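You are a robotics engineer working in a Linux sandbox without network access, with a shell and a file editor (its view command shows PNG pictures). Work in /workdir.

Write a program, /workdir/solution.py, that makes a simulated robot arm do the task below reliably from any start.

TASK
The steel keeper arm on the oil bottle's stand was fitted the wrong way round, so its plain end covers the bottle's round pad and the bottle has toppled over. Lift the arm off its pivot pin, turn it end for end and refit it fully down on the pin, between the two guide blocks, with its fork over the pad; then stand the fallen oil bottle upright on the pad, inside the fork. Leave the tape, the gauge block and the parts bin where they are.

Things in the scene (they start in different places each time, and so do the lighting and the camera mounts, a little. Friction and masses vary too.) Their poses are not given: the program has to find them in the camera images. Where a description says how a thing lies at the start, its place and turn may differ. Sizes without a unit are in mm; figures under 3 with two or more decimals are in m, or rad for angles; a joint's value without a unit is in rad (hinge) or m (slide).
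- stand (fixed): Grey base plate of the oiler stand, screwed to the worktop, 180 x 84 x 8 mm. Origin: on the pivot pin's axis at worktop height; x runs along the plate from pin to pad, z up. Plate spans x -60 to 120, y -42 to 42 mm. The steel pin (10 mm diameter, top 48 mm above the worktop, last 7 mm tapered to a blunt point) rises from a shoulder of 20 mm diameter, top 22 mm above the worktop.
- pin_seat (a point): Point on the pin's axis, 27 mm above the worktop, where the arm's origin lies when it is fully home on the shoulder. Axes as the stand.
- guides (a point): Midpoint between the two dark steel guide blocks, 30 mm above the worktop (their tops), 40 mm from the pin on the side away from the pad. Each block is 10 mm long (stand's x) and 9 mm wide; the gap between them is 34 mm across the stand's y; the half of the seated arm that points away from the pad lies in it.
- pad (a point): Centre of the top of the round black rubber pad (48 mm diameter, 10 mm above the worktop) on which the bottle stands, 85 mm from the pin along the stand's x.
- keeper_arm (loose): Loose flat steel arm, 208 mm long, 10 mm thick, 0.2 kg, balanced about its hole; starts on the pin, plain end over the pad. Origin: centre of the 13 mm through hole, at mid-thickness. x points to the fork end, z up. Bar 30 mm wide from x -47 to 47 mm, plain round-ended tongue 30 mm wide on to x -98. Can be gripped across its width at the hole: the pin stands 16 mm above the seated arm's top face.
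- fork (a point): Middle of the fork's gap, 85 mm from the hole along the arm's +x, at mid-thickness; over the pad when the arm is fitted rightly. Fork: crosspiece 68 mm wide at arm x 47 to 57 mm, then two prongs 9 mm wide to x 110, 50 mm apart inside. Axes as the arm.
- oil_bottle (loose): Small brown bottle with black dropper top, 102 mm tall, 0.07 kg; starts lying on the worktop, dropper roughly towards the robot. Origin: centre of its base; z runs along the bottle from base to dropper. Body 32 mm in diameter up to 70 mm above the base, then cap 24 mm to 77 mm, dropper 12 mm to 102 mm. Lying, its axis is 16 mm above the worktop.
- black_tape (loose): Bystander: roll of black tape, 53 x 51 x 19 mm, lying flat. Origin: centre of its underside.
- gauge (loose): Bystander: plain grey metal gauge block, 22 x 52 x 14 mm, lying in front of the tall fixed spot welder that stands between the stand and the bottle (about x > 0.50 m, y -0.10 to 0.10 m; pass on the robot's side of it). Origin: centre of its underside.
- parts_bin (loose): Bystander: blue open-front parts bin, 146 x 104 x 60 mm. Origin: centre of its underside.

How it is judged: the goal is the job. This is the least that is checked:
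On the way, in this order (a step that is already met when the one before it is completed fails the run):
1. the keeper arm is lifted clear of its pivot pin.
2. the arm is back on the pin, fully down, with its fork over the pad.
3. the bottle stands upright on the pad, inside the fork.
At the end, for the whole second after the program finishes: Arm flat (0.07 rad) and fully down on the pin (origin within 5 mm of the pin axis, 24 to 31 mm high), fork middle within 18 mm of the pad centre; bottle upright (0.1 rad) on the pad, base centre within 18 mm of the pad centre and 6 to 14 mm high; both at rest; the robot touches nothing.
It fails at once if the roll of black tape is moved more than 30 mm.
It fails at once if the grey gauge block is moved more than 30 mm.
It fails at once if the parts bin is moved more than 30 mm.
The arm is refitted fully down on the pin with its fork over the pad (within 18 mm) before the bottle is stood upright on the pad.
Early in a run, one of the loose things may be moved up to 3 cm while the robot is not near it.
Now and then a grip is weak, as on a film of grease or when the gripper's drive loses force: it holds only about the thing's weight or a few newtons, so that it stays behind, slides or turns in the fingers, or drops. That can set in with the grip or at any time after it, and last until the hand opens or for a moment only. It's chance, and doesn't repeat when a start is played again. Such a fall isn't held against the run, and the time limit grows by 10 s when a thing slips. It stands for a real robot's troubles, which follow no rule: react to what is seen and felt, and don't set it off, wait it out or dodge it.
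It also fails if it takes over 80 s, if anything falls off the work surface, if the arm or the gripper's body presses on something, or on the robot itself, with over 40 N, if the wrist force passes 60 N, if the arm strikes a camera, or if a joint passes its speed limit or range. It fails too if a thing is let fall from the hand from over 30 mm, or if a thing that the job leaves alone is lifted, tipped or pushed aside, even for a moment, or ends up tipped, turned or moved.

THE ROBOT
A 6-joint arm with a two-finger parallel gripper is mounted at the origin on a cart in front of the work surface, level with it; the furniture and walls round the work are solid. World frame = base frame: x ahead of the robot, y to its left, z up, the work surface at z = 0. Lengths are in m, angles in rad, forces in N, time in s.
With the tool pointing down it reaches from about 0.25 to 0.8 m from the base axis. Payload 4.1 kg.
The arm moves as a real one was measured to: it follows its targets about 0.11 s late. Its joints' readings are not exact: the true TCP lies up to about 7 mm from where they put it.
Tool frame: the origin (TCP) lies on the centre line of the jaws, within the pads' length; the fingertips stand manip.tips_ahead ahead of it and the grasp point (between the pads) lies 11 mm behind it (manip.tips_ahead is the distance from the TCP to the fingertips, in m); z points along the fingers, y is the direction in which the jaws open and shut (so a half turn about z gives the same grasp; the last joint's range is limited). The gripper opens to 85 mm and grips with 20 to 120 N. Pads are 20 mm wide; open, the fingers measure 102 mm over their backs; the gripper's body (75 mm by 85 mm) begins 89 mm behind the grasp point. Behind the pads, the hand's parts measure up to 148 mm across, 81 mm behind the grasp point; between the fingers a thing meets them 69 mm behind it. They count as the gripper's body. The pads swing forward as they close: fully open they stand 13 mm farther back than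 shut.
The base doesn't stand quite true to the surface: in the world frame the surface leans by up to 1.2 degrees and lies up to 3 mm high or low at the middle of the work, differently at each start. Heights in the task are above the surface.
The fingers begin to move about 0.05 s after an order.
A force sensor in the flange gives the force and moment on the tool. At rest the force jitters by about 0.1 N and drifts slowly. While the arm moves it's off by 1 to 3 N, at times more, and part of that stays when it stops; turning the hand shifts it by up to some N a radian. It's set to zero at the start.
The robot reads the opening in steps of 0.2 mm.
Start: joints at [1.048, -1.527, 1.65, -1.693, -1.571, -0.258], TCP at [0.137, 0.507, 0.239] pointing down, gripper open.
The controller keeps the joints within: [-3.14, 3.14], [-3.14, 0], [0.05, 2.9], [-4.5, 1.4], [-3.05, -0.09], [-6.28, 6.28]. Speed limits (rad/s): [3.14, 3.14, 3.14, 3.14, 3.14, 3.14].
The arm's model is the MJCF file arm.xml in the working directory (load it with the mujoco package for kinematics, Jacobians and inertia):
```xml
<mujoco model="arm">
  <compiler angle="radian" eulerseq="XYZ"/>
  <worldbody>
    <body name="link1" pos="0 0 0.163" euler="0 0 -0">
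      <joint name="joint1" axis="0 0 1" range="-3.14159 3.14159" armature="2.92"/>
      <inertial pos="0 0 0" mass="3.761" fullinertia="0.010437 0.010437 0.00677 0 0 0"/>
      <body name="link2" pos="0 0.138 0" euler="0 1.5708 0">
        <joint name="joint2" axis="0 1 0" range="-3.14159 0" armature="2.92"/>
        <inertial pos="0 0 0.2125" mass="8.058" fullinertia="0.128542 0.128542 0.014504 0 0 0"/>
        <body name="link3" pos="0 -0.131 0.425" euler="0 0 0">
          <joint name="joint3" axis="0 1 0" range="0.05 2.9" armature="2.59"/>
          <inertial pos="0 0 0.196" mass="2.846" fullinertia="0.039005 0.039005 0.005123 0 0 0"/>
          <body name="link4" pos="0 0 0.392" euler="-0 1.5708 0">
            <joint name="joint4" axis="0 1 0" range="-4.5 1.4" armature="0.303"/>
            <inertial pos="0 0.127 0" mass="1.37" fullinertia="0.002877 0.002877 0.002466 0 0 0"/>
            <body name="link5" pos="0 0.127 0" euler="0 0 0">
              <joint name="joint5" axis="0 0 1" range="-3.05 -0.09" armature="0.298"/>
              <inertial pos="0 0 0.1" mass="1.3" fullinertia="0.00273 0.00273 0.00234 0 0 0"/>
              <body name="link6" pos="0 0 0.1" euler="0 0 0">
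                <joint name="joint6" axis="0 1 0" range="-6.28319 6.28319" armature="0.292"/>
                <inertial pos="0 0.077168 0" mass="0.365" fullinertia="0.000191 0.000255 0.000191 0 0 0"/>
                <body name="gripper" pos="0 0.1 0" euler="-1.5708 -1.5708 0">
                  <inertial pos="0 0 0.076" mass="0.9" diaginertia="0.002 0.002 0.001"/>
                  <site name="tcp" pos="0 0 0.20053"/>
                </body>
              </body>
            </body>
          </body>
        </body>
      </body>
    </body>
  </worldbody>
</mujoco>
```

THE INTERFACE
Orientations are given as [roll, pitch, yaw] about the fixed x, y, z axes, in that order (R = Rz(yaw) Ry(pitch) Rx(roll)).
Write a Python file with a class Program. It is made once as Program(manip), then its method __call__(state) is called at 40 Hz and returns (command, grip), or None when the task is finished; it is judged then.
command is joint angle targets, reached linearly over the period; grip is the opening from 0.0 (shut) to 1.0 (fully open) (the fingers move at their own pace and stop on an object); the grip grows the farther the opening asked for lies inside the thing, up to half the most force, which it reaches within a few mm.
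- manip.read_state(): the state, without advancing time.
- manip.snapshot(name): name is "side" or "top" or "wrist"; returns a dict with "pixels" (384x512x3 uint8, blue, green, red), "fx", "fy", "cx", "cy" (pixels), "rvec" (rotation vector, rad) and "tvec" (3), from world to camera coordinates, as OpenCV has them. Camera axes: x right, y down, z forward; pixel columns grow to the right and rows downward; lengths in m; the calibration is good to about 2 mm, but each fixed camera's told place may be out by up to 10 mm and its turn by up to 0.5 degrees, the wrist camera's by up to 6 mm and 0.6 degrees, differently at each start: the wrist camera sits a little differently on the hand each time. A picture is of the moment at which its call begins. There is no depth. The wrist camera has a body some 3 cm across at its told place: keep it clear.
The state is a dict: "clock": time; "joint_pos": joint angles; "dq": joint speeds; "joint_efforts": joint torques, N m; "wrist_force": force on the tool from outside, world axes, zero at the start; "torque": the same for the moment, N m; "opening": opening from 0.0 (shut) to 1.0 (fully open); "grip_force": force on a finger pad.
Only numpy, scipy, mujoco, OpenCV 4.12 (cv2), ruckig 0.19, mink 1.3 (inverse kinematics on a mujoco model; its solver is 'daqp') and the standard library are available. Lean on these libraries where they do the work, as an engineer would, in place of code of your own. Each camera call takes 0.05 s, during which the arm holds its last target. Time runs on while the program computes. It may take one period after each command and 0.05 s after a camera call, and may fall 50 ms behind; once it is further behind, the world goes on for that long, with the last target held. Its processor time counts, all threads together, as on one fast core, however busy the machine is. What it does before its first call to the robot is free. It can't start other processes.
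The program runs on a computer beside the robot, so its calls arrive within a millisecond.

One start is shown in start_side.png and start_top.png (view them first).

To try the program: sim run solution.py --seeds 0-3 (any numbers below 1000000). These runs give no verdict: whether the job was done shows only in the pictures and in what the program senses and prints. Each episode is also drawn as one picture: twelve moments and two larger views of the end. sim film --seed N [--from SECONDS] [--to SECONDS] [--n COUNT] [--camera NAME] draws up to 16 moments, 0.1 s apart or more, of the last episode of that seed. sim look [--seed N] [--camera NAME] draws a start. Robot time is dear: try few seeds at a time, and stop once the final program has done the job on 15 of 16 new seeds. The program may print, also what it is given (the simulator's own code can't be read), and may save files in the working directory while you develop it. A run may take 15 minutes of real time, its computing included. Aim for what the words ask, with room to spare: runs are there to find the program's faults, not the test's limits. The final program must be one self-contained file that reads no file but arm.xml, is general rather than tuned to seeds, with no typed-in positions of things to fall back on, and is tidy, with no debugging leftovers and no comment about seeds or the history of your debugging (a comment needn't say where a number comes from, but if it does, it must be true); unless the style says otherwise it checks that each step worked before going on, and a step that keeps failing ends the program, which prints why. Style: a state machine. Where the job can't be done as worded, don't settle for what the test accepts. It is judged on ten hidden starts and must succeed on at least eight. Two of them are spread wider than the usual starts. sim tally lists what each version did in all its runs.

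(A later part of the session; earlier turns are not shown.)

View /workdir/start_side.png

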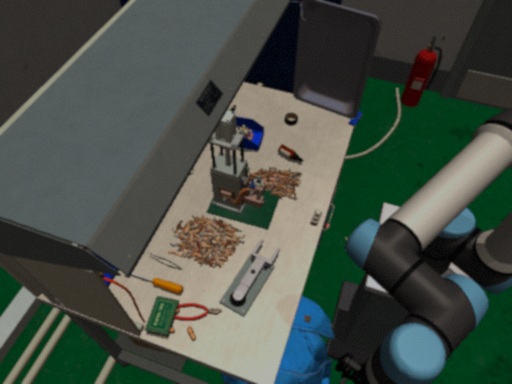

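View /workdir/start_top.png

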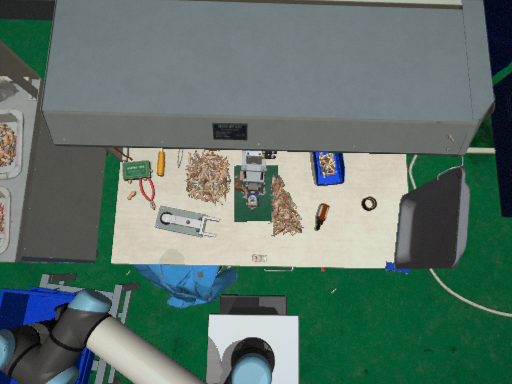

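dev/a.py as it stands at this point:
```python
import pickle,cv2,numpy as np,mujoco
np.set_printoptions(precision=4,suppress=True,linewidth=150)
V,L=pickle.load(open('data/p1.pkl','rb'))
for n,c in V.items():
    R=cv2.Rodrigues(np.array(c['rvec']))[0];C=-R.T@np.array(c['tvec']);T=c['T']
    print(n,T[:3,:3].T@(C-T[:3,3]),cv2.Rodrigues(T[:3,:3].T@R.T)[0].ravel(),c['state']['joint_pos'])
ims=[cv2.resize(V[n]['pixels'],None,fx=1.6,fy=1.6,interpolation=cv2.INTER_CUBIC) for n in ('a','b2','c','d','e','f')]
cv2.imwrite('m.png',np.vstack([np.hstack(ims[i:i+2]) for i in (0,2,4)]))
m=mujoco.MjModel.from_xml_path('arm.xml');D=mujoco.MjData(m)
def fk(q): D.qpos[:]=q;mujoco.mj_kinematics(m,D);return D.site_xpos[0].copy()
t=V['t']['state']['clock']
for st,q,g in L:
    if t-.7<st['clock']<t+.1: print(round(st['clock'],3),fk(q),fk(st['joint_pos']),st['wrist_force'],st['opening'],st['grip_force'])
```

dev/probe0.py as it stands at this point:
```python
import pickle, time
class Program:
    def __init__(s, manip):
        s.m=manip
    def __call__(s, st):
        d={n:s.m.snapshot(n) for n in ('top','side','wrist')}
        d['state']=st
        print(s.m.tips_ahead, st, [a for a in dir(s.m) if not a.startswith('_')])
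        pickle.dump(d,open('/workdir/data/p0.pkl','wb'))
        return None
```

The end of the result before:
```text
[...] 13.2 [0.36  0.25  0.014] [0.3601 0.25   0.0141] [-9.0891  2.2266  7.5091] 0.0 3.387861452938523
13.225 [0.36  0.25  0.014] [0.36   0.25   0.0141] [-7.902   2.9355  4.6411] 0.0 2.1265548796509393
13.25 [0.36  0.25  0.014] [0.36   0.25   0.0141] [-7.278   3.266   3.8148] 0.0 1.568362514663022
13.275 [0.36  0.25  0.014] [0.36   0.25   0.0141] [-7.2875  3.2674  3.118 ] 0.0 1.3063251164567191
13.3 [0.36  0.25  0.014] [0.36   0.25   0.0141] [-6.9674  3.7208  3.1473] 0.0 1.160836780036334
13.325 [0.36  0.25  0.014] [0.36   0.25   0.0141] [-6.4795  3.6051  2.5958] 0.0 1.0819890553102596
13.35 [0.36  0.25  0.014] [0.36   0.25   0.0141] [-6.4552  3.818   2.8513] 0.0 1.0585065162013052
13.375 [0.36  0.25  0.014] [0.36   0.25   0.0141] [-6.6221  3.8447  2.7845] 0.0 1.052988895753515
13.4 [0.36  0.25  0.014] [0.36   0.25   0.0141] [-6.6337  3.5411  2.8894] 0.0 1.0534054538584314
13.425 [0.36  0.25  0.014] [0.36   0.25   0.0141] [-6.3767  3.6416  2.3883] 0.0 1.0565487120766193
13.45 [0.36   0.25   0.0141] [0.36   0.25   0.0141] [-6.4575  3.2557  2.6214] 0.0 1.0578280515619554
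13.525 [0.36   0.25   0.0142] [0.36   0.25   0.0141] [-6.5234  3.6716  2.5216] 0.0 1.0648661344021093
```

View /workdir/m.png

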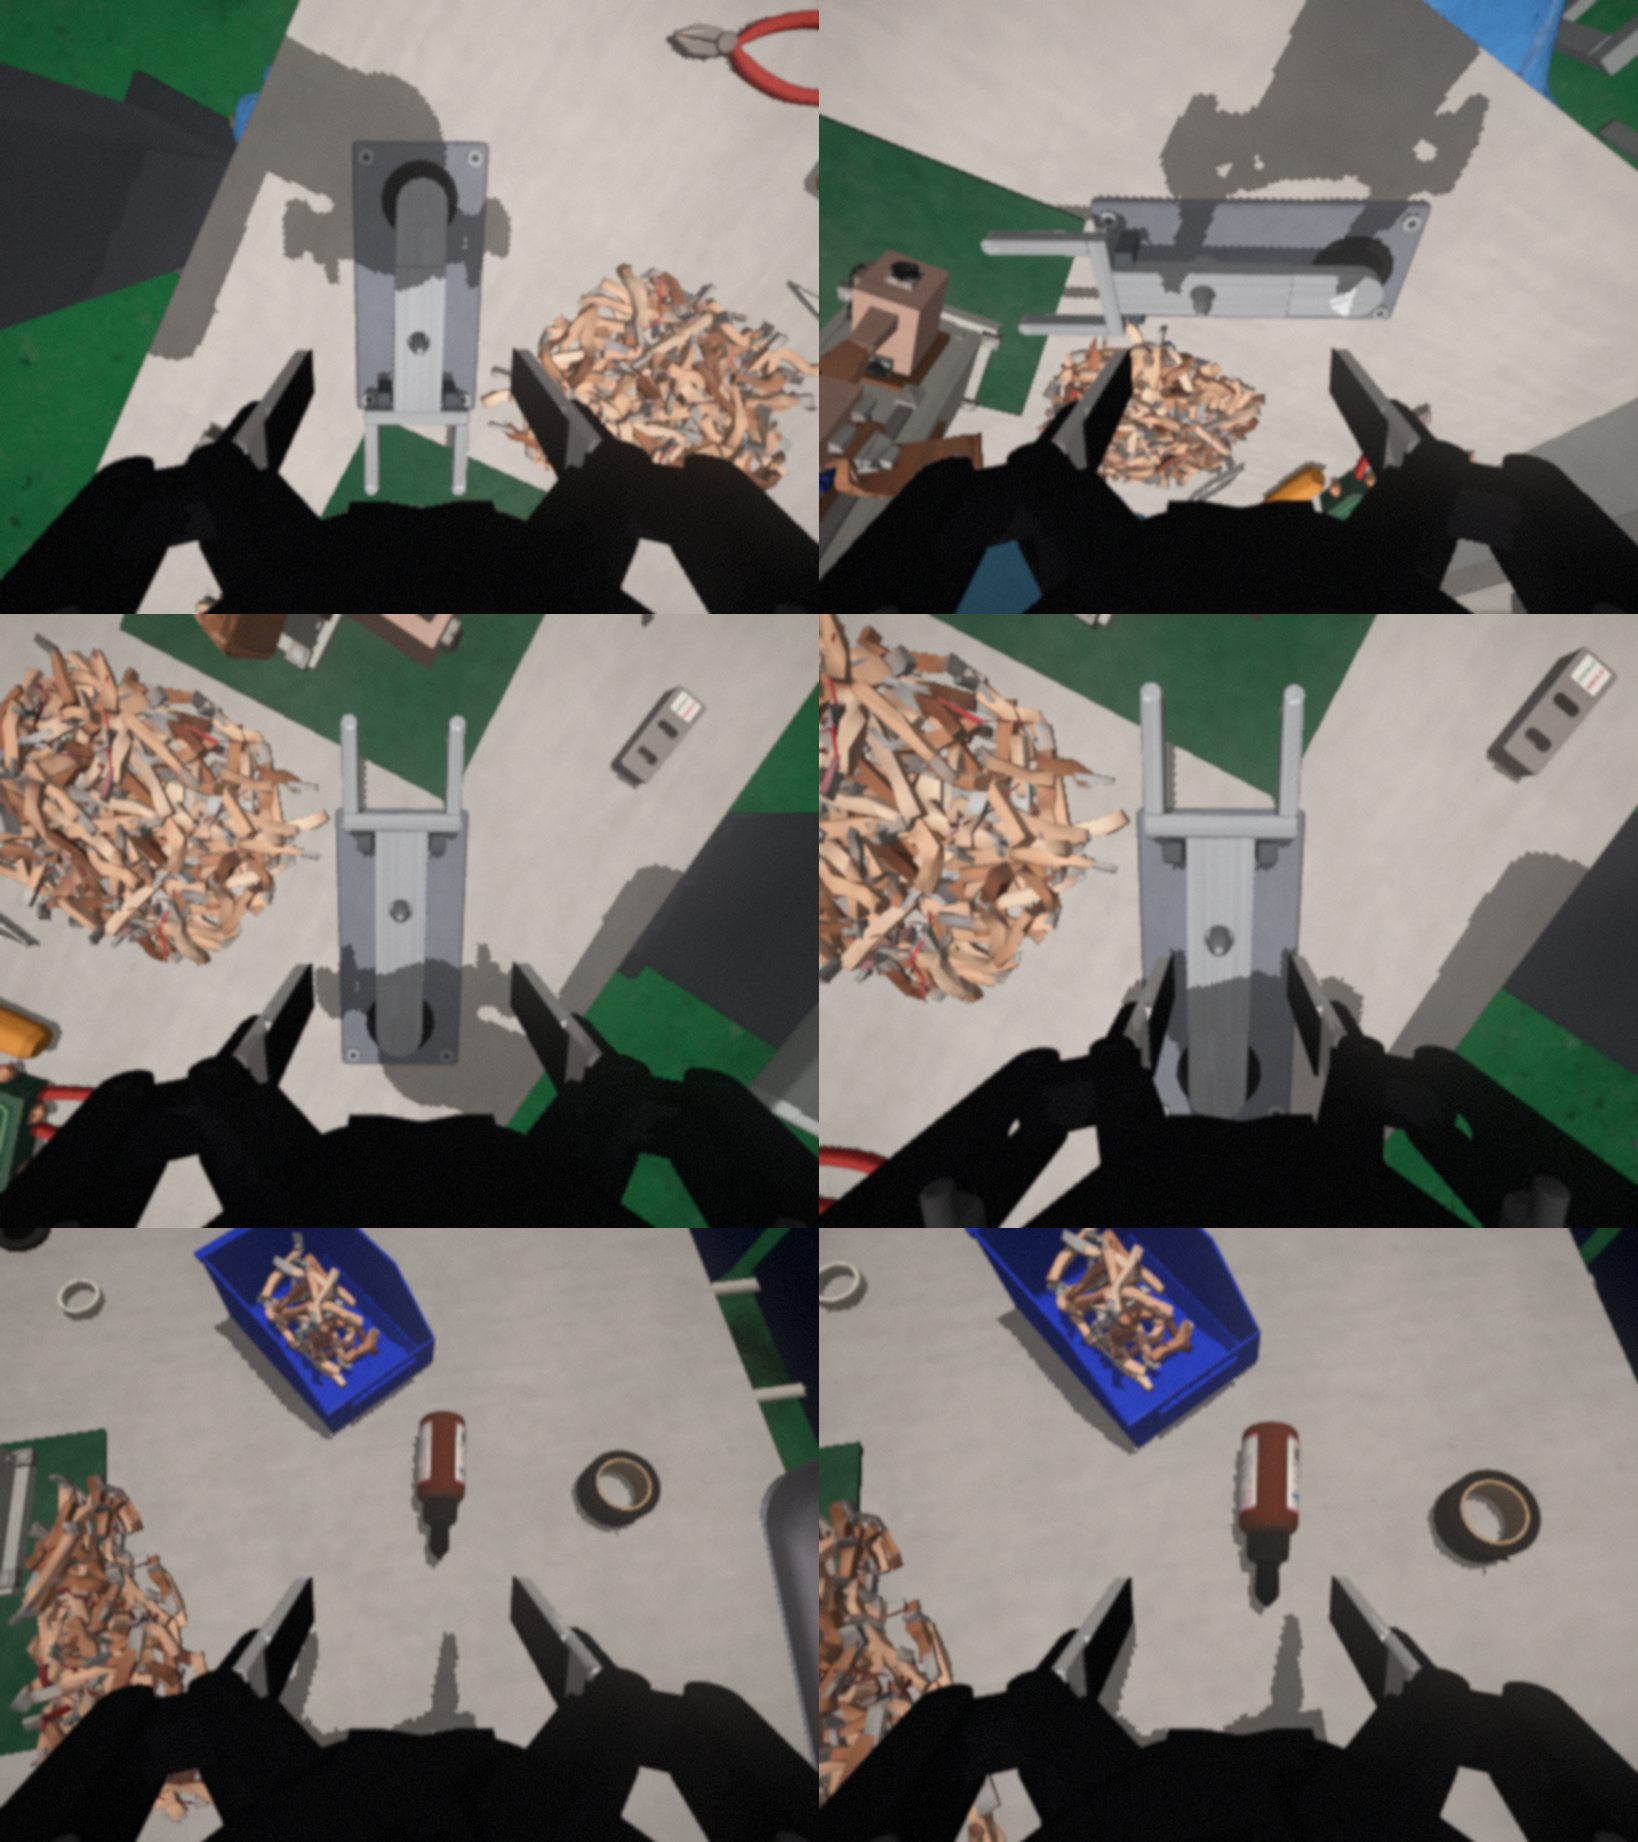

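```bash
cd /workdir; cat > dev/a.py <<'E'
import pickle,cv2,numpy as np
V,L=pickle.load(open('data/p1.pkl','rb'))
z=lambda n,y0,y1,x0,x1,f:cv2.resize(V[n]['pixels'][y0:y1,x0:x1],None,fx=f,fy=f,interpolation=cv2.INTER_CUBIC)
a=np.hstack([z('d',30,250,180,320,4),z('a',85,305,200,330,4),z('f',80,300,230,330,4)])
b=z('b2',110,220,60,430,4)
cv2.imwrite('m.png',np.vstack([a,b]))
E
python dev/a.py
```

View /workdir/m.png

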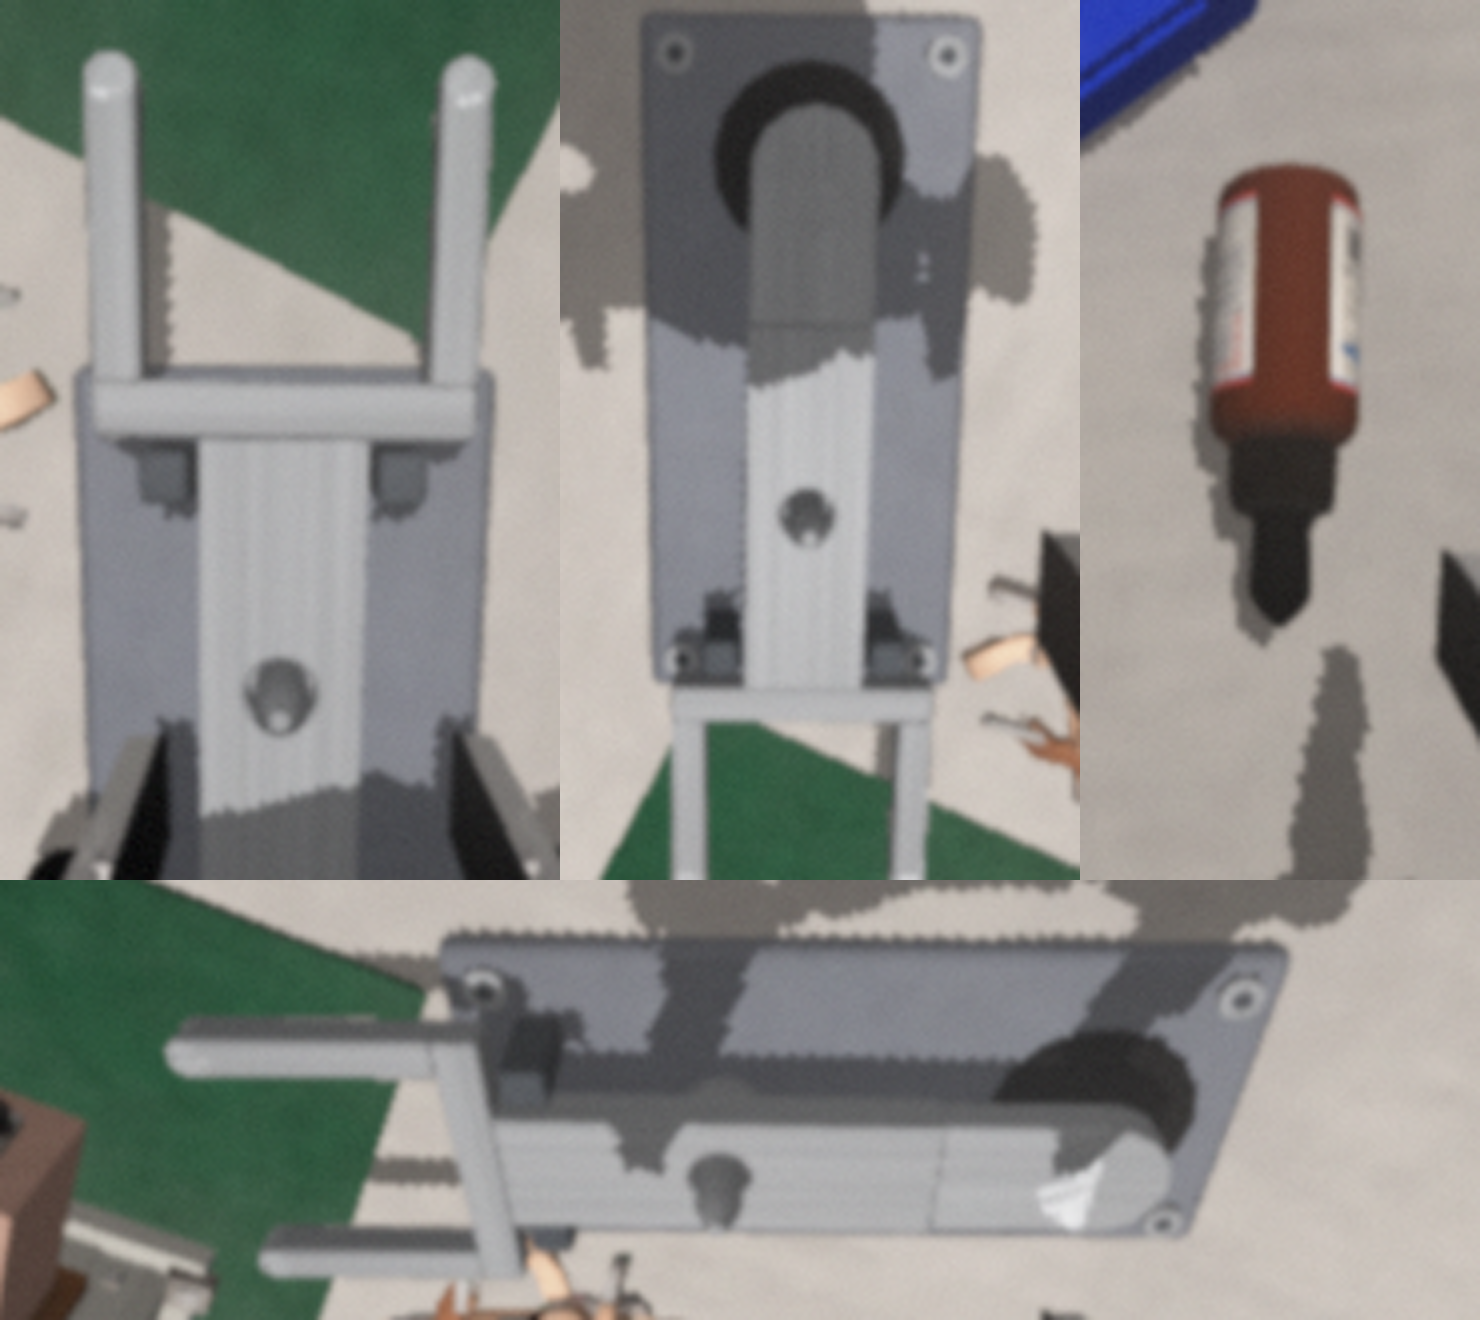

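```bash
cd /workdir; python -c "
import mujoco;print(mujoco.__version__);print(mujoco.mj_multiRay.__doc__)"
cat > dev/p1_head.py <<'E'
"""Refit the oiler stand's keeper arm end for end, then stand the oil bottle on the pad.

The top camera finds things roughly. The wrist camera, whose mount is calibrated on the
stand, measures them by fitting their known outlines to image edges. Every move that
ends near a solid thing is guarded by the wrist force. `Program` is the state machine.

Poses are 4x4 matrices; units are m, rad, N and s.
"""
import itertools
from dataclasses import dataclass

import cv2
import mink
import mujoco
import numpy as np
import ruckig
from scipy.ndimage import gaussian_filter1d
from scipy.spatial.transform import Rotation

PERIOD = 0.025
FULL_OPENING = 0.085
MM = 1e-3
UP = np.array([0.0, 0.0, 1.0])

# Sizes of the things, from the task description.
SEAT_HEIGHT = 27 * MM
PIN_HEIGHT = 48 * MM
PLATE_HEIGHT = 8 * MM
PAD = np.array([85.0, 0.0, 10.0]) * MM
KEEPER_WIDTH = 30 * MM
KEEPER_THICKNESS = 10 * MM
BOTTLE_RADIUS = 16 * MM

# The part of the worktop that is searched for things: (x range, y range).
WORKTOP = ((0.31, 0.72), (-0.50, 0.52))


class StepFailed(Exception):
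    """A step's check did not pass; the message says why."""


# ---------------------------------------------------------------- geometry

def pose(position=(0, 0, 0), roll=0.0, pitch=0.0, yaw=0.0):
    T = np.eye(4)
    T[:3, :3] = Rotation.from_euler("xyz", [roll, pitch, yaw]).as_matrix()
    T[:3, 3] = position
    return T


def nudged(T, step):
    """T after a shift step[:3] and a turn step[3:] in its own frame."""
    D = np.eye(4)
    D[:3, :3] = Rotation.from_rotvec(step[3:]).as_matrix()
    D[:3, 3] = step[:3]
    return T @ D


def offset(A, B):
    """Shift and rotation vector that take A to B, in A's frame."""
    D = np.linalg.inv(A) @ B
    return np.r_[D[:3, 3], Rotation.from_matrix(D[:3, :3]).as_rotvec()]


def shifted(T, shift):
    T = T.copy()
    T[:3, 3] += shift
    return T


def transform(T, points):
    return np.asarray(points) @ T[:3, :3].T + T[:3, 3]


def heading(vector):
    return np.arctan2(vector[1], vector[0])


def wrapped(angle, centre=0.0):
    return centre + (angle - centre + np.pi) % (2 * np.pi) - np.pi


def angle_between(a, b):
    return np.arccos(np.clip(a @ b, -1.0, 1.0))


def grid(*axes):
    return np.array(np.meshgrid(*axes, indexing="ij")).reshape(len(axes), -1).T


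def span(centre, reach, step):
    count = round(reach / step)
    return centre + step * np.arange(-count, count + 1)


E
cat > dev/p2_vision.py <<'E'
# ---------------------------------------------------------------- outlines of the things
# An outline function takes the camera's place in the thing's frame and returns rows of
# (point, tangent, outward direction, polarity). Polarity is 1 where the outside is the
# brighter side, -1 where it is the darker one and 0 where it may be either.

def side(a, b, spacing=4.0):
    """Samples (x, y, outward nx, ny) of a counter-clockwise straight side given in mm."""
    a, b = np.array(a, float), np.array(b, float)
    length = np.linalg.norm(b - a)
    count = max(1, round(length / spacing))
    points = a + np.outer((np.arange(count) + 0.5) / count, b - a)
    return np.c_[points * MM, np.tile([b[1] - a[1], a[0] - b[0]], (count, 1)) / length]


def arc(centre, radius, count, start=0.0, sweep=2 * np.pi):
    angles = start + sweep * (np.arange(count) + 0.5) / count
    normals = np.c_[np.cos(angles), np.sin(angles)]
    return np.c_[(np.array(centre) + radius * normals) * MM, normals]


def mirrored(samples):
    return np.r_[samples, samples * [1, -1, 1, -1]]


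PLATE_RIM = np.r_[side((120, -38), (120, 38), 3), side((-60, 38), (-60, -38), 3),
                  mirrored(side((116, 42), (-56, 42), 6))]
PAD_RIM = arc((85, 0), 24, 44)
HOLE_RIM = arc((0, 0), 6.5, 14)
KEEPER_RIM = np.r_[
    mirrored(np.r_[side((44, 15), (-83, 15), 5), side((47, 32), (47, 18), 2.5),
                   side((104, 34), (50, 34), 6), side((60, 25), (104, 25), 6)]),
    side((57, -22), (57, 22), 2.5), arc((-83, 0), 15, 16, np.pi / 2, np.pi),
    mirrored(arc((105.5, 29.5), 4.5, 3, -0.9, 1.8))]


def faces(rim, eye):
    return np.sum(rim[:, 2:] * (eye[:2] - rim[:, :2]), axis=1) > 0


def level_edges(rim, height, polarity):
    zero = np.zeros(len(rim))
    return np.c_[rim[:, :2], zero + height, -rim[:, 3], rim[:, 2], zero,
                 rim[:, 2:], zero, zero + polarity]


def stand_outline(eye):
    return np.r_[
        level_edges(PLATE_RIM, np.where(faces(PLATE_RIM, eye), 0.0, PLATE_HEIGHT), 1),
        level_edges(PAD_RIM, np.where(faces(PAD_RIM, eye), PLATE_HEIGHT, PAD[2]), 1)]


def keeper_outline(eye):
    top = KEEPER_THICKNESS / 2
    return np.r_[level_edges(KEEPER_RIM, top, np.where(faces(KEEPER_RIM, eye), -1, 0)),
                 level_edges(HOLE_RIM, top, 1)]


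# (height, radius) in mm of the bottle's flanks beside its label, and of its rims.
BOTTLE_FLANKS = ([(h, 16) for h in (4, 6, 8, 52, 54, 56)]
                 + [(h, 12) for h in (68, 70, 72, 74, 76)]
                 + [(h, 6) for h in (83, 85, 87, 89, 91, 93)])
BOTTLE_BASE_RADIUS = 15 * MM


def bottle_outline(eye):
    bearing, distance = heading(eye), np.hypot(*eye[:2])
    rows = []
    for height, radius in np.array(BOTTLE_FLANKS) * MM:
        graze = np.arccos(min(radius / distance, 1.0))
        for angle in (bearing - graze, bearing + graze):
            out = np.array([np.cos(angle), np.sin(angle), 0.0])
            rows.append(np.r_[radius * out + height * UP, UP, out, 0])
    for angle in bearing + (np.pi if eye[2] < 0 else 0) + np.linspace(-0.9, 0.9, 11):
        out = np.array([np.cos(angle), np.sin(angle), 0.0])
        rows.append(np.r_[BOTTLE_BASE_RADIUS * out, -out[1], out[0], 0, -UP, 0])
    return np.array(rows)


OUTLINES = {"stand": stand_outline, "keeper": keeper_outline, "bottle": bottle_outline}

# Solids that can hide an edge. The hand's are oversize.
OCCLUDERS = """
<mujoco><worldbody>
  <body name="stand" mocap="true">
    <geom type="cylinder" size=".005 .024" pos="0 0 .024"/>
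    <geom type="box" size=".005 .0045 .015" pos="-.04 .0215 .015"/>
    <geom type="box" size=".005 .0045 .015" pos="-.04 -.0215 .015"/>
  </body>
  <body name="keeper" mocap="true">
    <geom type="box" size=".065 .015 .005" pos="-.018 0 0"/>
    <geom type="cylinder" size=".015 .005" pos="-.083 0 0"/>
    <geom type="box" size=".005 .034 .005" pos=".052 0 0"/>
    <geom type="box" size=".0265 .0045 .005" pos=".0835 .0295 0"/>
    <geom type="box" size=".0265 .0045 .005" pos=".0835 -.0295 0"/>
  </body>
  <body name="bottle" mocap="true">
    <geom type="cylinder" size=".015 .031" pos="0 0 .032"/>
    <geom type="cylinder" size=".011 .007" pos="0 0 .07"/>
    <geom type="cylinder" size=".005 .012" pos="0 0 .089"/>
  </body>
  <body name="palm" mocap="true"><geom type="box" size=".04 .076 .04" pos="0 0 -.125"/></body>
  <body name="left" mocap="true">
    <geom type="box" size=".013 .007 .025" pos="0 .005 -.015"/>
    <geom type="box" size=".021 .022 .035" pos="0 .018 -.065"/>
  </body>
  <body name="right" mocap="true">
    <geom type="box" size=".013 .007 .025" pos="0 -.005 -.015"/>
    <geom type="box" size=".021 .022 .035" pos="0 -.018 -.065"/>
  </body>
</worldbody></mujoco>"""


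# ---------------------------------------------------------------- vision

class View:
    """A picture with its camera; a wrist picture also has the tool pose and jaw gap."""

    def __init__(self, shot, tool=None, gap=0.0):
        self.image = shot["pixels"].astype(np.float32)
        self.focal = np.array([shot["fx"], shot["fy"]])
        self.centre = np.array([shot["cx"], shot["cy"]])
        self.camera = np.linalg.inv(nudged(np.eye(4), np.r_[np.ravel(shot["tvec"]),
                                                           np.ravel(shot["rvec"])]))
        self.tool, self.gap = tool, gap

    def local(self, points):
        return (points - self.camera[:3, 3]) @ self.camera[:3, :3]

    def project(self, points):
        local = self.local(points)
        return local[..., :2] / local[..., 2:] * self.focal + self.centre

    def edge_pixels(self, T, edges):
        """Pixel places and outward pixel normals of an outline at pose T."""
        points = edges[:, :3]
        pixels, along, outward = (self.project(transform(T, points + MM * d))
                                  for d in (0, edges[:, 3:6], edges[:, 6:9]))
        normals = (along - pixels)[:, ::-1] * [1, -1]
        normals /= np.linalg.norm(normals, axis=1, keepdims=True) + 1e-12
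        flip = np.sum(normals * (outward - pixels), axis=1) < 0
        normals[flip] *= -1
        return pixels, normals

    def sample(self, field, points, shifts):
        """field[pixel] under each of `points` (columns) moved by each of `shifts` (rows)."""
        a = self.local(points).astype(np.float32)
        b = (shifts @ self.camera[:3, :3]).astype(np.float32)
        depth = b[:, None, 2] + a[:, 2]
        u, v = ((b[:, None, k] + a[:, k]) / depth * float(self.focal[k]) + float(self.centre[k])
                for k in (0, 1))
        return cv2.remap(field, u, v, cv2.INTER_NEAREST)

    def gradient_field(self, blur):
        """Saturated brightness gradient, in single and in double angle form."""
        grey = cv2.GaussianBlur(np.log(self.image.mean(axis=2) + 25), (0, 0), blur)
        gx, gy = (cv2.Sobel(grey, cv2.CV_32F, *d, scale=blur / 8) for d in ((1, 0), (0, 1)))
        size = np.hypot(gx, gy) + 1e-6
        gain = size / (size + 0.03)
        c, s = gx / size, gy / size
        return np.dstack([c, s, c * c - s * s, 2 * c * s]) * gain[..., None]

    def bottle_field(self):
        """How much each pixel looks like the bottle's brown glass and like its black top."""
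        light = np.percentile(self.image.reshape(-1, 3)[::7], 85, axis=0)
        blue, green, red = np.moveaxis(self.image / light.astype(np.float32), 2, 0)
        redness = (red - np.maximum(green, blue)) / (red + 0.1)
        brown = np.clip((redness - 0.15) / 0.15, 0, 1) * np.clip((0.55 - green) / 0.15, 0, 1)
        black = np.clip((0.45 - np.maximum(np.maximum(red, green), blue)) / 0.15, 0, 1)
        return np.dstack([brown, black * (1 - brown)])


@dataclass
class Estimate:
    """A thing's pose, how far it may be from it (in its own frame), and the fit's support."""
    name: str
    pose: np.ndarray
    spread: np.ndarray
    support: float = 0.0


def spread(shift, turn):
    return np.r_[np.broadcast_to(shift, 3), np.broadcast_to(turn, 3)]


class Vision:
    def __init__(self):
        self.model = mujoco.MjModel.from_xml_string(OCCLUDERS)
        self.data = mujoco.MjData(self.model)
        self.mount = None

    def wrist_view(self, shot, tool, gap):
        view = View(shot, tool, gap)
        if self.mount is None:
            self.mount = np.linalg.inv(tool) @ view.camera
        view.camera = tool @ self.mount
        return view

    def visible_edges(self, view, name, scene):
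        """The outline of `name` that nothing in `scene` (name: pose) or the hand hides."""
        bodies = dict(scene)
        if view.tool is not None:
            bodies.update(palm=view.tool, left=view.tool @ pose((0, view.gap / 2, 0)),
                          right=view.tool @ pose((0, -view.gap / 2, 0)))
        self.data.mocap_pos[:] = -10.0
        for body, T in bodies.items():
            index = self.model.body(body).mocapid[0]
            self.data.mocap_pos[index] = T[:3, 3]
            mujoco.mju_mat2Quat(self.data.mocap_quat[index], T[:3, :3].ravel())
        mujoco.mj_kinematics(self.model, self.data)
        eye = view.camera[:3, 3].copy()
        edges = OUTLINES[name](transform(np.linalg.inv(scene[name]), eye))
        rays = transform(scene[name], edges[:, :3] + 1.5 * MM * edges[:, 6:9]) - eye
        geom = np.zeros(1, np.int32)
        hits = np.array([mujoco.mj_ray(self.model, self.data, eye, ray, None, 1, -1, geom)
                         for ray in rays])
        return edges[(hits < 0) | (hits > 0.99)]

    def search_outlines(self, view, things, candidates, blur):
        """Score the poses `candidates` = (base poses, shifts) of a rigid group of things.

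        `things` maps names to poses in the group's frame. Returns (score, pose), best
        first, with the best shift for each base pose.
        """
        field = view.gradient_field(blur)
        bases, shifts = candidates
        ranking = []
        for base in bases:
            scene = {name: shifted(base, shifts.mean(axis=0)) @ T for name, T in things.items()}
            points, weights = [], []
            for name, T in scene.items():
                edges = OUTLINES[name](transform(np.linalg.inv(T), view.camera[:3, 3]))[::2]
                c, s = view.edge_pixels(T, edges)[1].T
                signed = edges[:, 9] > 0
                weights.append(np.c_[c * signed, s * signed,
                                     (c * c - s * s) * ~signed, 2 * c * s * ~signed])
                points.append(transform(base @ things[name], edges[:, :3]))
            weights = np.concatenate(weights).astype(np.float32)
            samples = view.sample(field, np.concatenate(points), shifts)
            scores = samples.reshape(len(shifts), -1) @ weights.ravel() / len(weights)
            ranking.append((scores.max(), shifted(base, shifts[scores.argmax()])))
        return sorted(ranking, key=lambda entry: -entry[0])

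    def search_bottle(self, view, candidates):
        """Like search_outlines, by colour: brown body, black top, neither around them."""
        field = view.bottle_field()
        # Rows of (across, along the bottle) in mm, and the weights of brown and black there.
        patches = [(grid([-11, 0, 11], [3, 7, 53, 57]), (1.0, 0.0)),
                   (grid([-8, 0, 8], [68, 74]), (0.0, 0.5)),
                   (grid([-2, 2], [82, 89, 96]), (0.0, 0.5)),
                   (grid([-21, 21], [5, 30, 55, 72]), (-0.4, -0.2)),
                   (grid([-11, 11], [88, 97]), (-0.2, -0.3)),
                   (grid([-8, 0, 8], [-7, 109]), (-0.4, -0.2))]
        places = np.concatenate([p for p, _ in patches]) * MM
        weights = np.concatenate([np.tile(w, (len(p), 1)) / len(p) for p, w in patches])
        bases, shifts = candidates
        ranking = []
        for base in bases:
            axis = base[:3, 2]
            sight = base[:3, 3] + shifts.mean(axis=0) - view.camera[:3, 3]
            across = np.cross(axis, sight)
            across /= np.linalg.norm(across)
            points = base[:3, 3] + np.outer(places[:, 0], across) + np.outer(places[:, 1], axis)
            samples = view.sample(field, points, shifts)
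            scores = samples.reshape(len(shifts), -1) @ weights.ravel().astype(np.float32) / 2
            ranking.append((scores.max(), shifted(base, shifts[scores.argmax()])))
        return sorted(ranking, key=lambda entry: -entry[0])

    @staticmethod
    def edge_offsets(view, pixels, normals, polarity, reach):
        """Distance along each normal to the likeliest image edge, NaN where there is none."""
        steps = span(0.0, reach + 1.5, 0.5)
        tangents = normals[:, ::-1] * [1, -1]
        line = pixels[:, None] + steps[:, None] * normals[:, None]
        profile = sum(cv2.remap(view.image, (line + k * tangents[:, None]).astype(np.float32),
                                None, cv2.INTER_LINEAR, borderMode=cv2.BORDER_REPLICATE)
                      for k in (-1, 0, 1)) / 3
        slope = 2 * gaussian_filter1d(profile, 1.0, axis=1, order=1, mode="nearest")
        size = np.linalg.norm(slope, axis=2)
        contrast = size / (np.linalg.norm(profile, axis=2) + 30)
        left, middle, right = size[:, :-2], size[:, 1:-1], size[:, 2:]
        usable = ((middle > left) & (middle >= right) & (contrast[:, 1:-1] > 0.025)
                  & (slope[:, 1:-1].sum(axis=2) * polarity[:, None] >= 0))
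        merit = usable * contrast[:, 1:-1] * np.exp(-(steps[1:-1] / reach) ** 2)
        best = np.arange(len(pixels)), merit.argmax(axis=1)
        bend = np.minimum(left[best] - 2 * middle[best] + right[best], -1e-6)
        found = steps[1:-1][best[1]] + 0.25 * (left[best] - right[best]) / bend
        inside = np.all((pixels > 3) & (pixels < np.array(view.image.shape[1::-1]) - 4), axis=1)
        return np.where(usable[best] & inside, found, np.nan)

    def fit(self, views, estimates, others=None, calibrate=False, reaches=(6, 4, 3, 2, 2)):
        """Move the estimates (and the camera mount) until their outlines lie on image edges."""
        priors = [e.pose for e in estimates] + [self.mount]
        mount_spread = spread(4 * MM, 0.007) if calibrate else spread(1e-7, 1e-7)
        stiffness = np.concatenate([e.spread for e in estimates] + [mount_spread]) ** -2.0
        for iteration, reach in enumerate(reaches):
            scene = {**(others or {}), **{e.name: e.pose for e in estimates}}
            if iteration in (0, 2):
                outlines = [[self.visible_edges(v, e.name, scene) for v in views]
                            for e in estimates]
            rows, gaps = [], []
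            for k, estimate in enumerate(estimates):
                mine = [self.edge_equations(v, estimate.pose, edges, reach, k, len(stiffness))
                        for v, edges in zip(views, outlines[k]) if len(edges)]
                gap = np.concatenate([g for _, g in mine] + [np.zeros(0)])
                estimate.support = np.sum(np.abs(gap) < 1.0) / max(len(gap), 20)
                rows += [r for r, _ in mine]
                gaps.append(gap)
            if not rows:
                return
            rows, gaps = np.concatenate(rows), np.concatenate(gaps)
            rows, gaps = rows[np.isfinite(gaps)], gaps[np.isfinite(gaps)]
            current = [e.pose for e in estimates] + [self.mount]
            drift = np.concatenate([offset(p, c) for p, c in zip(priors, current)])
            step = np.zeros(len(stiffness))
            for _ in range(5):
                weights = 1 / (1 + ((gaps - rows @ step) / (0.3 * reach)) ** 2) ** 2
                step = np.linalg.solve((rows.T * weights) @ rows + np.diag(stiffness),
                                       rows.T @ (weights * gaps) - stiffness * drift)
            for k, estimate in enumerate(estimates):
                estimate.pose = nudged(estimate.pose, step[6 * k:6 * k + 6])
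            if calibrate:
                self.mount = nudged(self.mount, step[-6:])
                for view in views:
                    view.camera = view.tool @ self.mount

    def edge_equations(self, view, T, edges, reach, slot, size):
        """Rows d(normal pixel shift)/d(parameters) and the shifts the image asks for."""
        pixels, normals = view.edge_pixels(T, edges)
        local = view.local(transform(T, edges[:, :3]))
        pull = normals * view.focal / local[:, 2:]
        pull = np.c_[pull, -np.sum(pull * local[:, :2], axis=1) / local[:, 2]]
        own = pull @ view.camera[:3, :3].T @ T[:3, :3]
        rows = np.zeros((len(edges), size))
        rows[:, 6 * slot:6 * slot + 6] = np.c_[own, np.cross(edges[:, :3], own)]
        rows[:, -6:] = -np.c_[pull, np.cross(local, pull)]
        return rows, self.edge_offsets(view, pixels, normals, edges[:, 9], reach)


def level_poses(xs, ys, zs, yaws, **tilt):
    """Candidates for the searches: poses on a grid of places and headings."""
    return [pose(yaw=yaw, **tilt) for yaw in yaws], grid(xs, ys, zs)


E
cat > dev/util.py <<'E'
import cv2,numpy as np
def overlay(vis,view,scene,f=4,pad=25,size=None):
    im=cv2.resize(view.image.astype(np.uint8),None,fx=f,fy=f,interpolation=cv2.INTER_CUBIC);P=[]
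    for n,col in (('stand',(0,255,0)),('keeper',(0,0,255)),('bottle',(255,255,0))):
        if n in scene:
            e=vis.visible_edges(view,n,scene)
            if not len(e): continue
            px,_=view.edge_pixels(scene[n],e);P.append(px)
            for p in px: cv2.circle(im,tuple(np.round((p+.5)*f-.5).astype(int)),2 if f>2 else 1,col,-1)
    if P:
        P=np.concatenate(P);a=np.maximum(P.min(0)-pad,0)*f;b=(P.max(0)+pad)*f
        if a[0]<im.shape[1]-9 and a[1]<im.shape[0]-9 and b.min()>9: im=im[int(a[1]):int(b[1]),int(a[0]):int(b[0])]
    return im
def montage(ims,W=1800):
    rows=[[]];w=0
    for i in ims:
        if i.shape[1]>W: i=i[:,:W]
        if w+i.shape[1]>W: rows.append([]);w=0
        rows[-1].append(i);w+=i.shape[1]
    out=[]
    for r in rows:
        h=max(i.shape[0] for i in r);o=np.zeros((h,W,3),np.uint8);x=0
        for i in r:o[:i.shape[0],x:x+i.shape[1]]=i;x+=i.shape[1]
        out.append(o)
    return np.vstack(out)
E
cat > dev/t1.py <<'E'
import pickle,time,sys
sys.path.insert(0,'dev');from util import *
exec(open('dev/p1_head.py').read()+open('dev/p2_vision.py').read())
np.set_printoptions(precision=4,suppress=True,linewidth=150);cv2.setNumThreads(1)
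d=pickle.load(open('data/p0.pkl','rb'));V,L=pickle.load(open('data/p1.pkl','rb'))
vis=Vision();REV=pose((0,0,SEAT_HEIGHT),yaw=np.pi);G={'stand':np.eye(4),'keeper':REV}
for k in range(1,7):
    s=dict(d['top']);s['pixels']=cv2.imread(f'pics/look_{k}.png');top=View(s)
    t=time.process_time()
    r=vis.search_outlines(top,G,level_poses(np.arange(.33,.62,.005),np.arange(.05,.45,.005),[0],np.arange(0,6.28,.1)),1.0)
    t1=time.process_time()
    b=vis.search_bottle(top,level_poses(np.arange(.31,.72,.005),np.arange(-.5,.5,.005),[.016],np.arange(0,6.28,.2),pitch=np.pi/2))
    print(k,t1-t,time.process_time()-t1,[(round(float(a),2),T[:2,3],round(float(heading(T[:3,0])),2)) for a,T in r[:5:2]]);print('   ',[(round(float(a),2),T[:2,3],round(float(heading(T[:3,2])),2)) for a,T in b[:7:3]])
    if k==2: S=r[0][1];B=b[0][1]
W={n:vis.wrist_view(v,v['T'],v['state']['opening']*.085) for n,v in V.items()}
t=time.process_time()
r=vis.search_outlines(W['a'],G,level_poses(span(S[0,3],.04,.002),span(S[1,3],.04,.002),[0],span(heading(S[:3,0]),.15,.03)),2.0);print(r[0],time.process_time()-t)
S=r[0][1];m0=vis.mount.copy()
for names in (['a','b','c'],['a','b2','c'],['a','b','b2','c','d']):
    vis.mount=m0.copy()
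    for v in W.values(): v.camera=v.tool@vis.mount
    t=time.process_time()
    st=Estimate('stand',S,spread(.01,(.02,.02,.1)));ke=Estimate('keeper',S@REV,spread(.01,(.02,.02,.1)))
    vis.fit([W[n] for n in names],[st,ke],calibrate=True,reaches=(12,9,6,4,3,2,2))
    print(names,time.process_time()-t,st.support,ke.support,'\n',offset(np.eye(4),st.pose),offset(st.pose@REV,ke.pose),'\n',vis.mount[:3,3],offset(m0,vis.mount))
for v in W.values(): v.camera=v.tool@vis.mount
for n in ('a','b','b2','c','d'):
    s2=Estimate('stand',st.pose,spread(.01,.1));k2=Estimate('keeper',ke.pose,spread(.01,.1));vis.fit([W[n]],[s2,k2]);print(n,offset(st.pose,s2.pose),offset(ke.pose,k2.pose),s2.support,k2.support)
ims=[overlay(vis,W[n],{'stand':st.pose,'keeper':ke.pose},pad=8) for n in ('a','c','d','b2')]
for n in 'ef':
    b=vis.search_bottle(W[n],level_poses(span(B[0,3],.05,.002),span(B[1,3],.05,.002),[.018],span(heading(B[:3,2]),.5,.05),pitch=np.pi/2))
    e=Estimate('bottle',b[0][1],spread(.005,(.1,.02,1e-4)));vis.fit([W[n]],[e]);print(b[0][0],b[0][1][:3,3],e.pose[:3,3],e.pose[:3,2],e.support)
    ims.append(overlay(vis,W[n],{'bottle':e.pose},f=4))
cv2.imwrite('m.png',montage(ims,2000))
E
OMP_NUM_THREADS=1 python dev/t1.py
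```

View /workdir/m.png

```text
3.10.0
mj_multiRay(m: mujoco._structs.MjModel, d: mujoco._structs.MjData, pnt: typing.Annotated[numpy.typing.NDArray[numpy.float64], "[3, 1]"], vec: typing.Annotated[numpy.typing.NDArray[numpy.float64], "[m, 1]"], geomgroup: typing.Annotated[numpy.typing.NDArray[numpy.uint8], "[6, 1]"] | None, flg_static: bool, bodyexclude: typing.SupportsInt | typing.SupportsIndex, geomid: typing.Annotated[numpy.typing.NDArray[numpy.int32], "[m, 1]", "flags.writeable"], dist: typing.Annotated[numpy.typing.NDArray[numpy.float64], "[m, 1]", "flags.writeable"], normal: typing.Annotated[numpy.typing.NDArray[numpy.float64], "[m, 1]", "flags.writeable"] | None, nray: typing.SupportsInt | typing.SupportsIndex, cutoff: typing.SupportsFloat | typing.SupportsIndex) -> None

Intersect multiple rays emanating from a single point, compute normals if given. Similar semantics to mj_ray, but vec, normal and dist are arrays. Geoms further than cutoff are ignored.

1 0.847437726 0.2520997380000001 [(0.49, array([0.465, 0.18 ]), 1.0), (0.34, array([0.465, 0.185]), 0.9), (0.28, array([0.465, 0.18 ]), 1.2)]
    [(0.87, array([ 0.48, -0.26]), 2.8), (0.46, array([ 0.465, -0.29 ]), 2.4), (0.42, array([0.715, 0.145]), -0.08)]
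2 0.6261717789999999 0.26969242799999993 [(0.51, array([0.47 , 0.165]), 2.1), (0.35, array([0.47 , 0.165]), 1.9), (0.33, array([0.47 , 0.165]), 2.2)]
    [(0.89, array([ 0.64 , -0.305]), 3.0), (0.56, array([ 0.63 , -0.335]), 2.6), (0.41, array([ 0.615, -0.35 ]), 2.2)]
3 0.6003237480000001 0.26243009500000003 [(0.57, array([0.455, 0.215]), 1.1), (0.4, array([0.455, 0.215]), 1.0), (0.36, array([0.475, 0.26 ]), -1.98)]
    [(0.87, array([ 0.605, -0.26 ]), 3.0), (0.52, array([ 0.605, -0.24 ]), -3.08), (0.4, array([ 0.585, -0.305]), 2.4)]
4 0.5928152739999994 0.257331175 [(0.53, array([0.425, 0.245]), 1.6), (0.35, array([0.42 , 0.305]), -1.48), (0.34, array([0.425, 0.245]), 1.5)]
    [(0.9, array([ 0.465, -0.25 ]), 3.0), (0.55, array([ 0.455, -0.28 ]), 2.6), (0.41, array([ 0.44 , -0.295]), 2.2)]
5 0.6344611000000002 0.2894572430000002 [(0.44, array([0.47 , 0.225]), 1.1), (0.31, array([0.47 , 0.225]), 1.0), (0.27, array([0.485, 0.055]), 0.3)]
    [(0.8, array([ 0.48 , -0.275]), 3.0), (0.59, array([ 0.48 , -0.245]), -2.88), (0.43, array([ 0.42, -0.27]), 0.0)]
6 0.6001726820000002 0.27356973699999987 [(0.58, array([0.465, 0.17 ]), 1.3), (0.39, array([0.46, 0.17]), 1.2), (0.33, array([0.48 , 0.225]), -1.88)]
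    [(0.87, array([ 0.55, -0.3 ]), 2.4), (0.51, array([ 0.57 , -0.275]), 2.8), (0.44, array([ 0.62 , -0.035]), 0.0)]
(np.float32(0.6230348), array([[-0.4522, -0.8919,  0.    ,  0.478 ],
       [ 0.8919, -0.4522,  0.    ,  0.147 ],
       [ 0.    ,  0.    ,  1.    ,  0.    ],
       [ 0.    ,  0.    ,  0.    ,  1.    ]])) 0.0909722679999998
['a', 'b', 'c'] 0.05818847599999977 0.9732142857142857 0.9123505976095617 
 [0.4805 0.1509 0.0021 0.0063 0.0039 2.044 ] [ 0.0002  0.0001  0.0008  0.0083 -0.0097 -0.0034] 
 [ 0.073  -0.0041 -0.1787] [ 0.0031 -0.0024  0.0003  0.0025  0.0034  0.0002]
['a', 'b2', 'c'] 0.060849936000000326 0.9725490196078431 0.9039735099337748 
 [0.4804 0.1509 0.0046 0.0193 0.0209 2.0469] [ 0.0001 -0.0003 -0.0006  0.024   0.0015 -0.0063] 
 [ 0.0738 -0.0034 -0.1804] [ 0.0039 -0.0028 -0.0016 -0.0006  0.0006 -0.0006]
['a', 'b', 'b2', 'c', 'd'] 0.09359852199999974 0.972972972972973 0.8948453608247423 
 [0.4805 0.1508 0.0045 0.0204 0.021  2.0471] [ 0.     -0.0004 -0.0004  0.0219  0.0022 -0.0035] 
 [ 0.0736 -0.0045 -0.1804] [ 0.0028 -0.0026 -0.0015  0.0005  0.0047 -0.0014]
a [ 0.0003 -0.0002 -0.0014 -0.0106 -0.0062  0.0018] [-0.      0.0001  0.0003 -0.0027 -0.0394 -0.0004] 0.9803921568627451 0.9827586206896551
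b [ 0.0007 -0.0001  0.0004 -0.0179  0.0287 -0.0067] [0.0003 0.0001 0.0005 0.0212 0.0076 0.0029] 0.9726027397260274 0.8674698795180723
b2 [ 0.0008 -0.0011 -0.0011 -0.0053  0.0013  0.0025] [ 0.0003 -0.0003  0.0004  0.0016  0.0095  0.0069] 0.9626168224299065 0.8357142857142857
c [-0.0001  0.0001 -0.0006 -0.001  -0.0008 -0.0001] [-0.0004 -0.      0.0009 -0.0037 -0.0058  0.002 ] 1.0 0.9629629629629629
d [-0.0001  0.0001 -0.0012  0.0025 -0.0021  0.0015] [-0.0005 -0.0002  0.0023 -0.0005  0.0175  0.    ] 1.0 0.8585858585858586
0.9340073 [ 0.676 -0.333  0.018] [ 0.6721 -0.3335  0.0158] [-0.985   0.1725 -0.0002] 0.8222222222222222
0.9583334 [ 0.674 -0.333  0.018] [ 0.6712 -0.3334  0.0163] [-0.9838  0.1795 -0.0007] 0.9142857142857143
```

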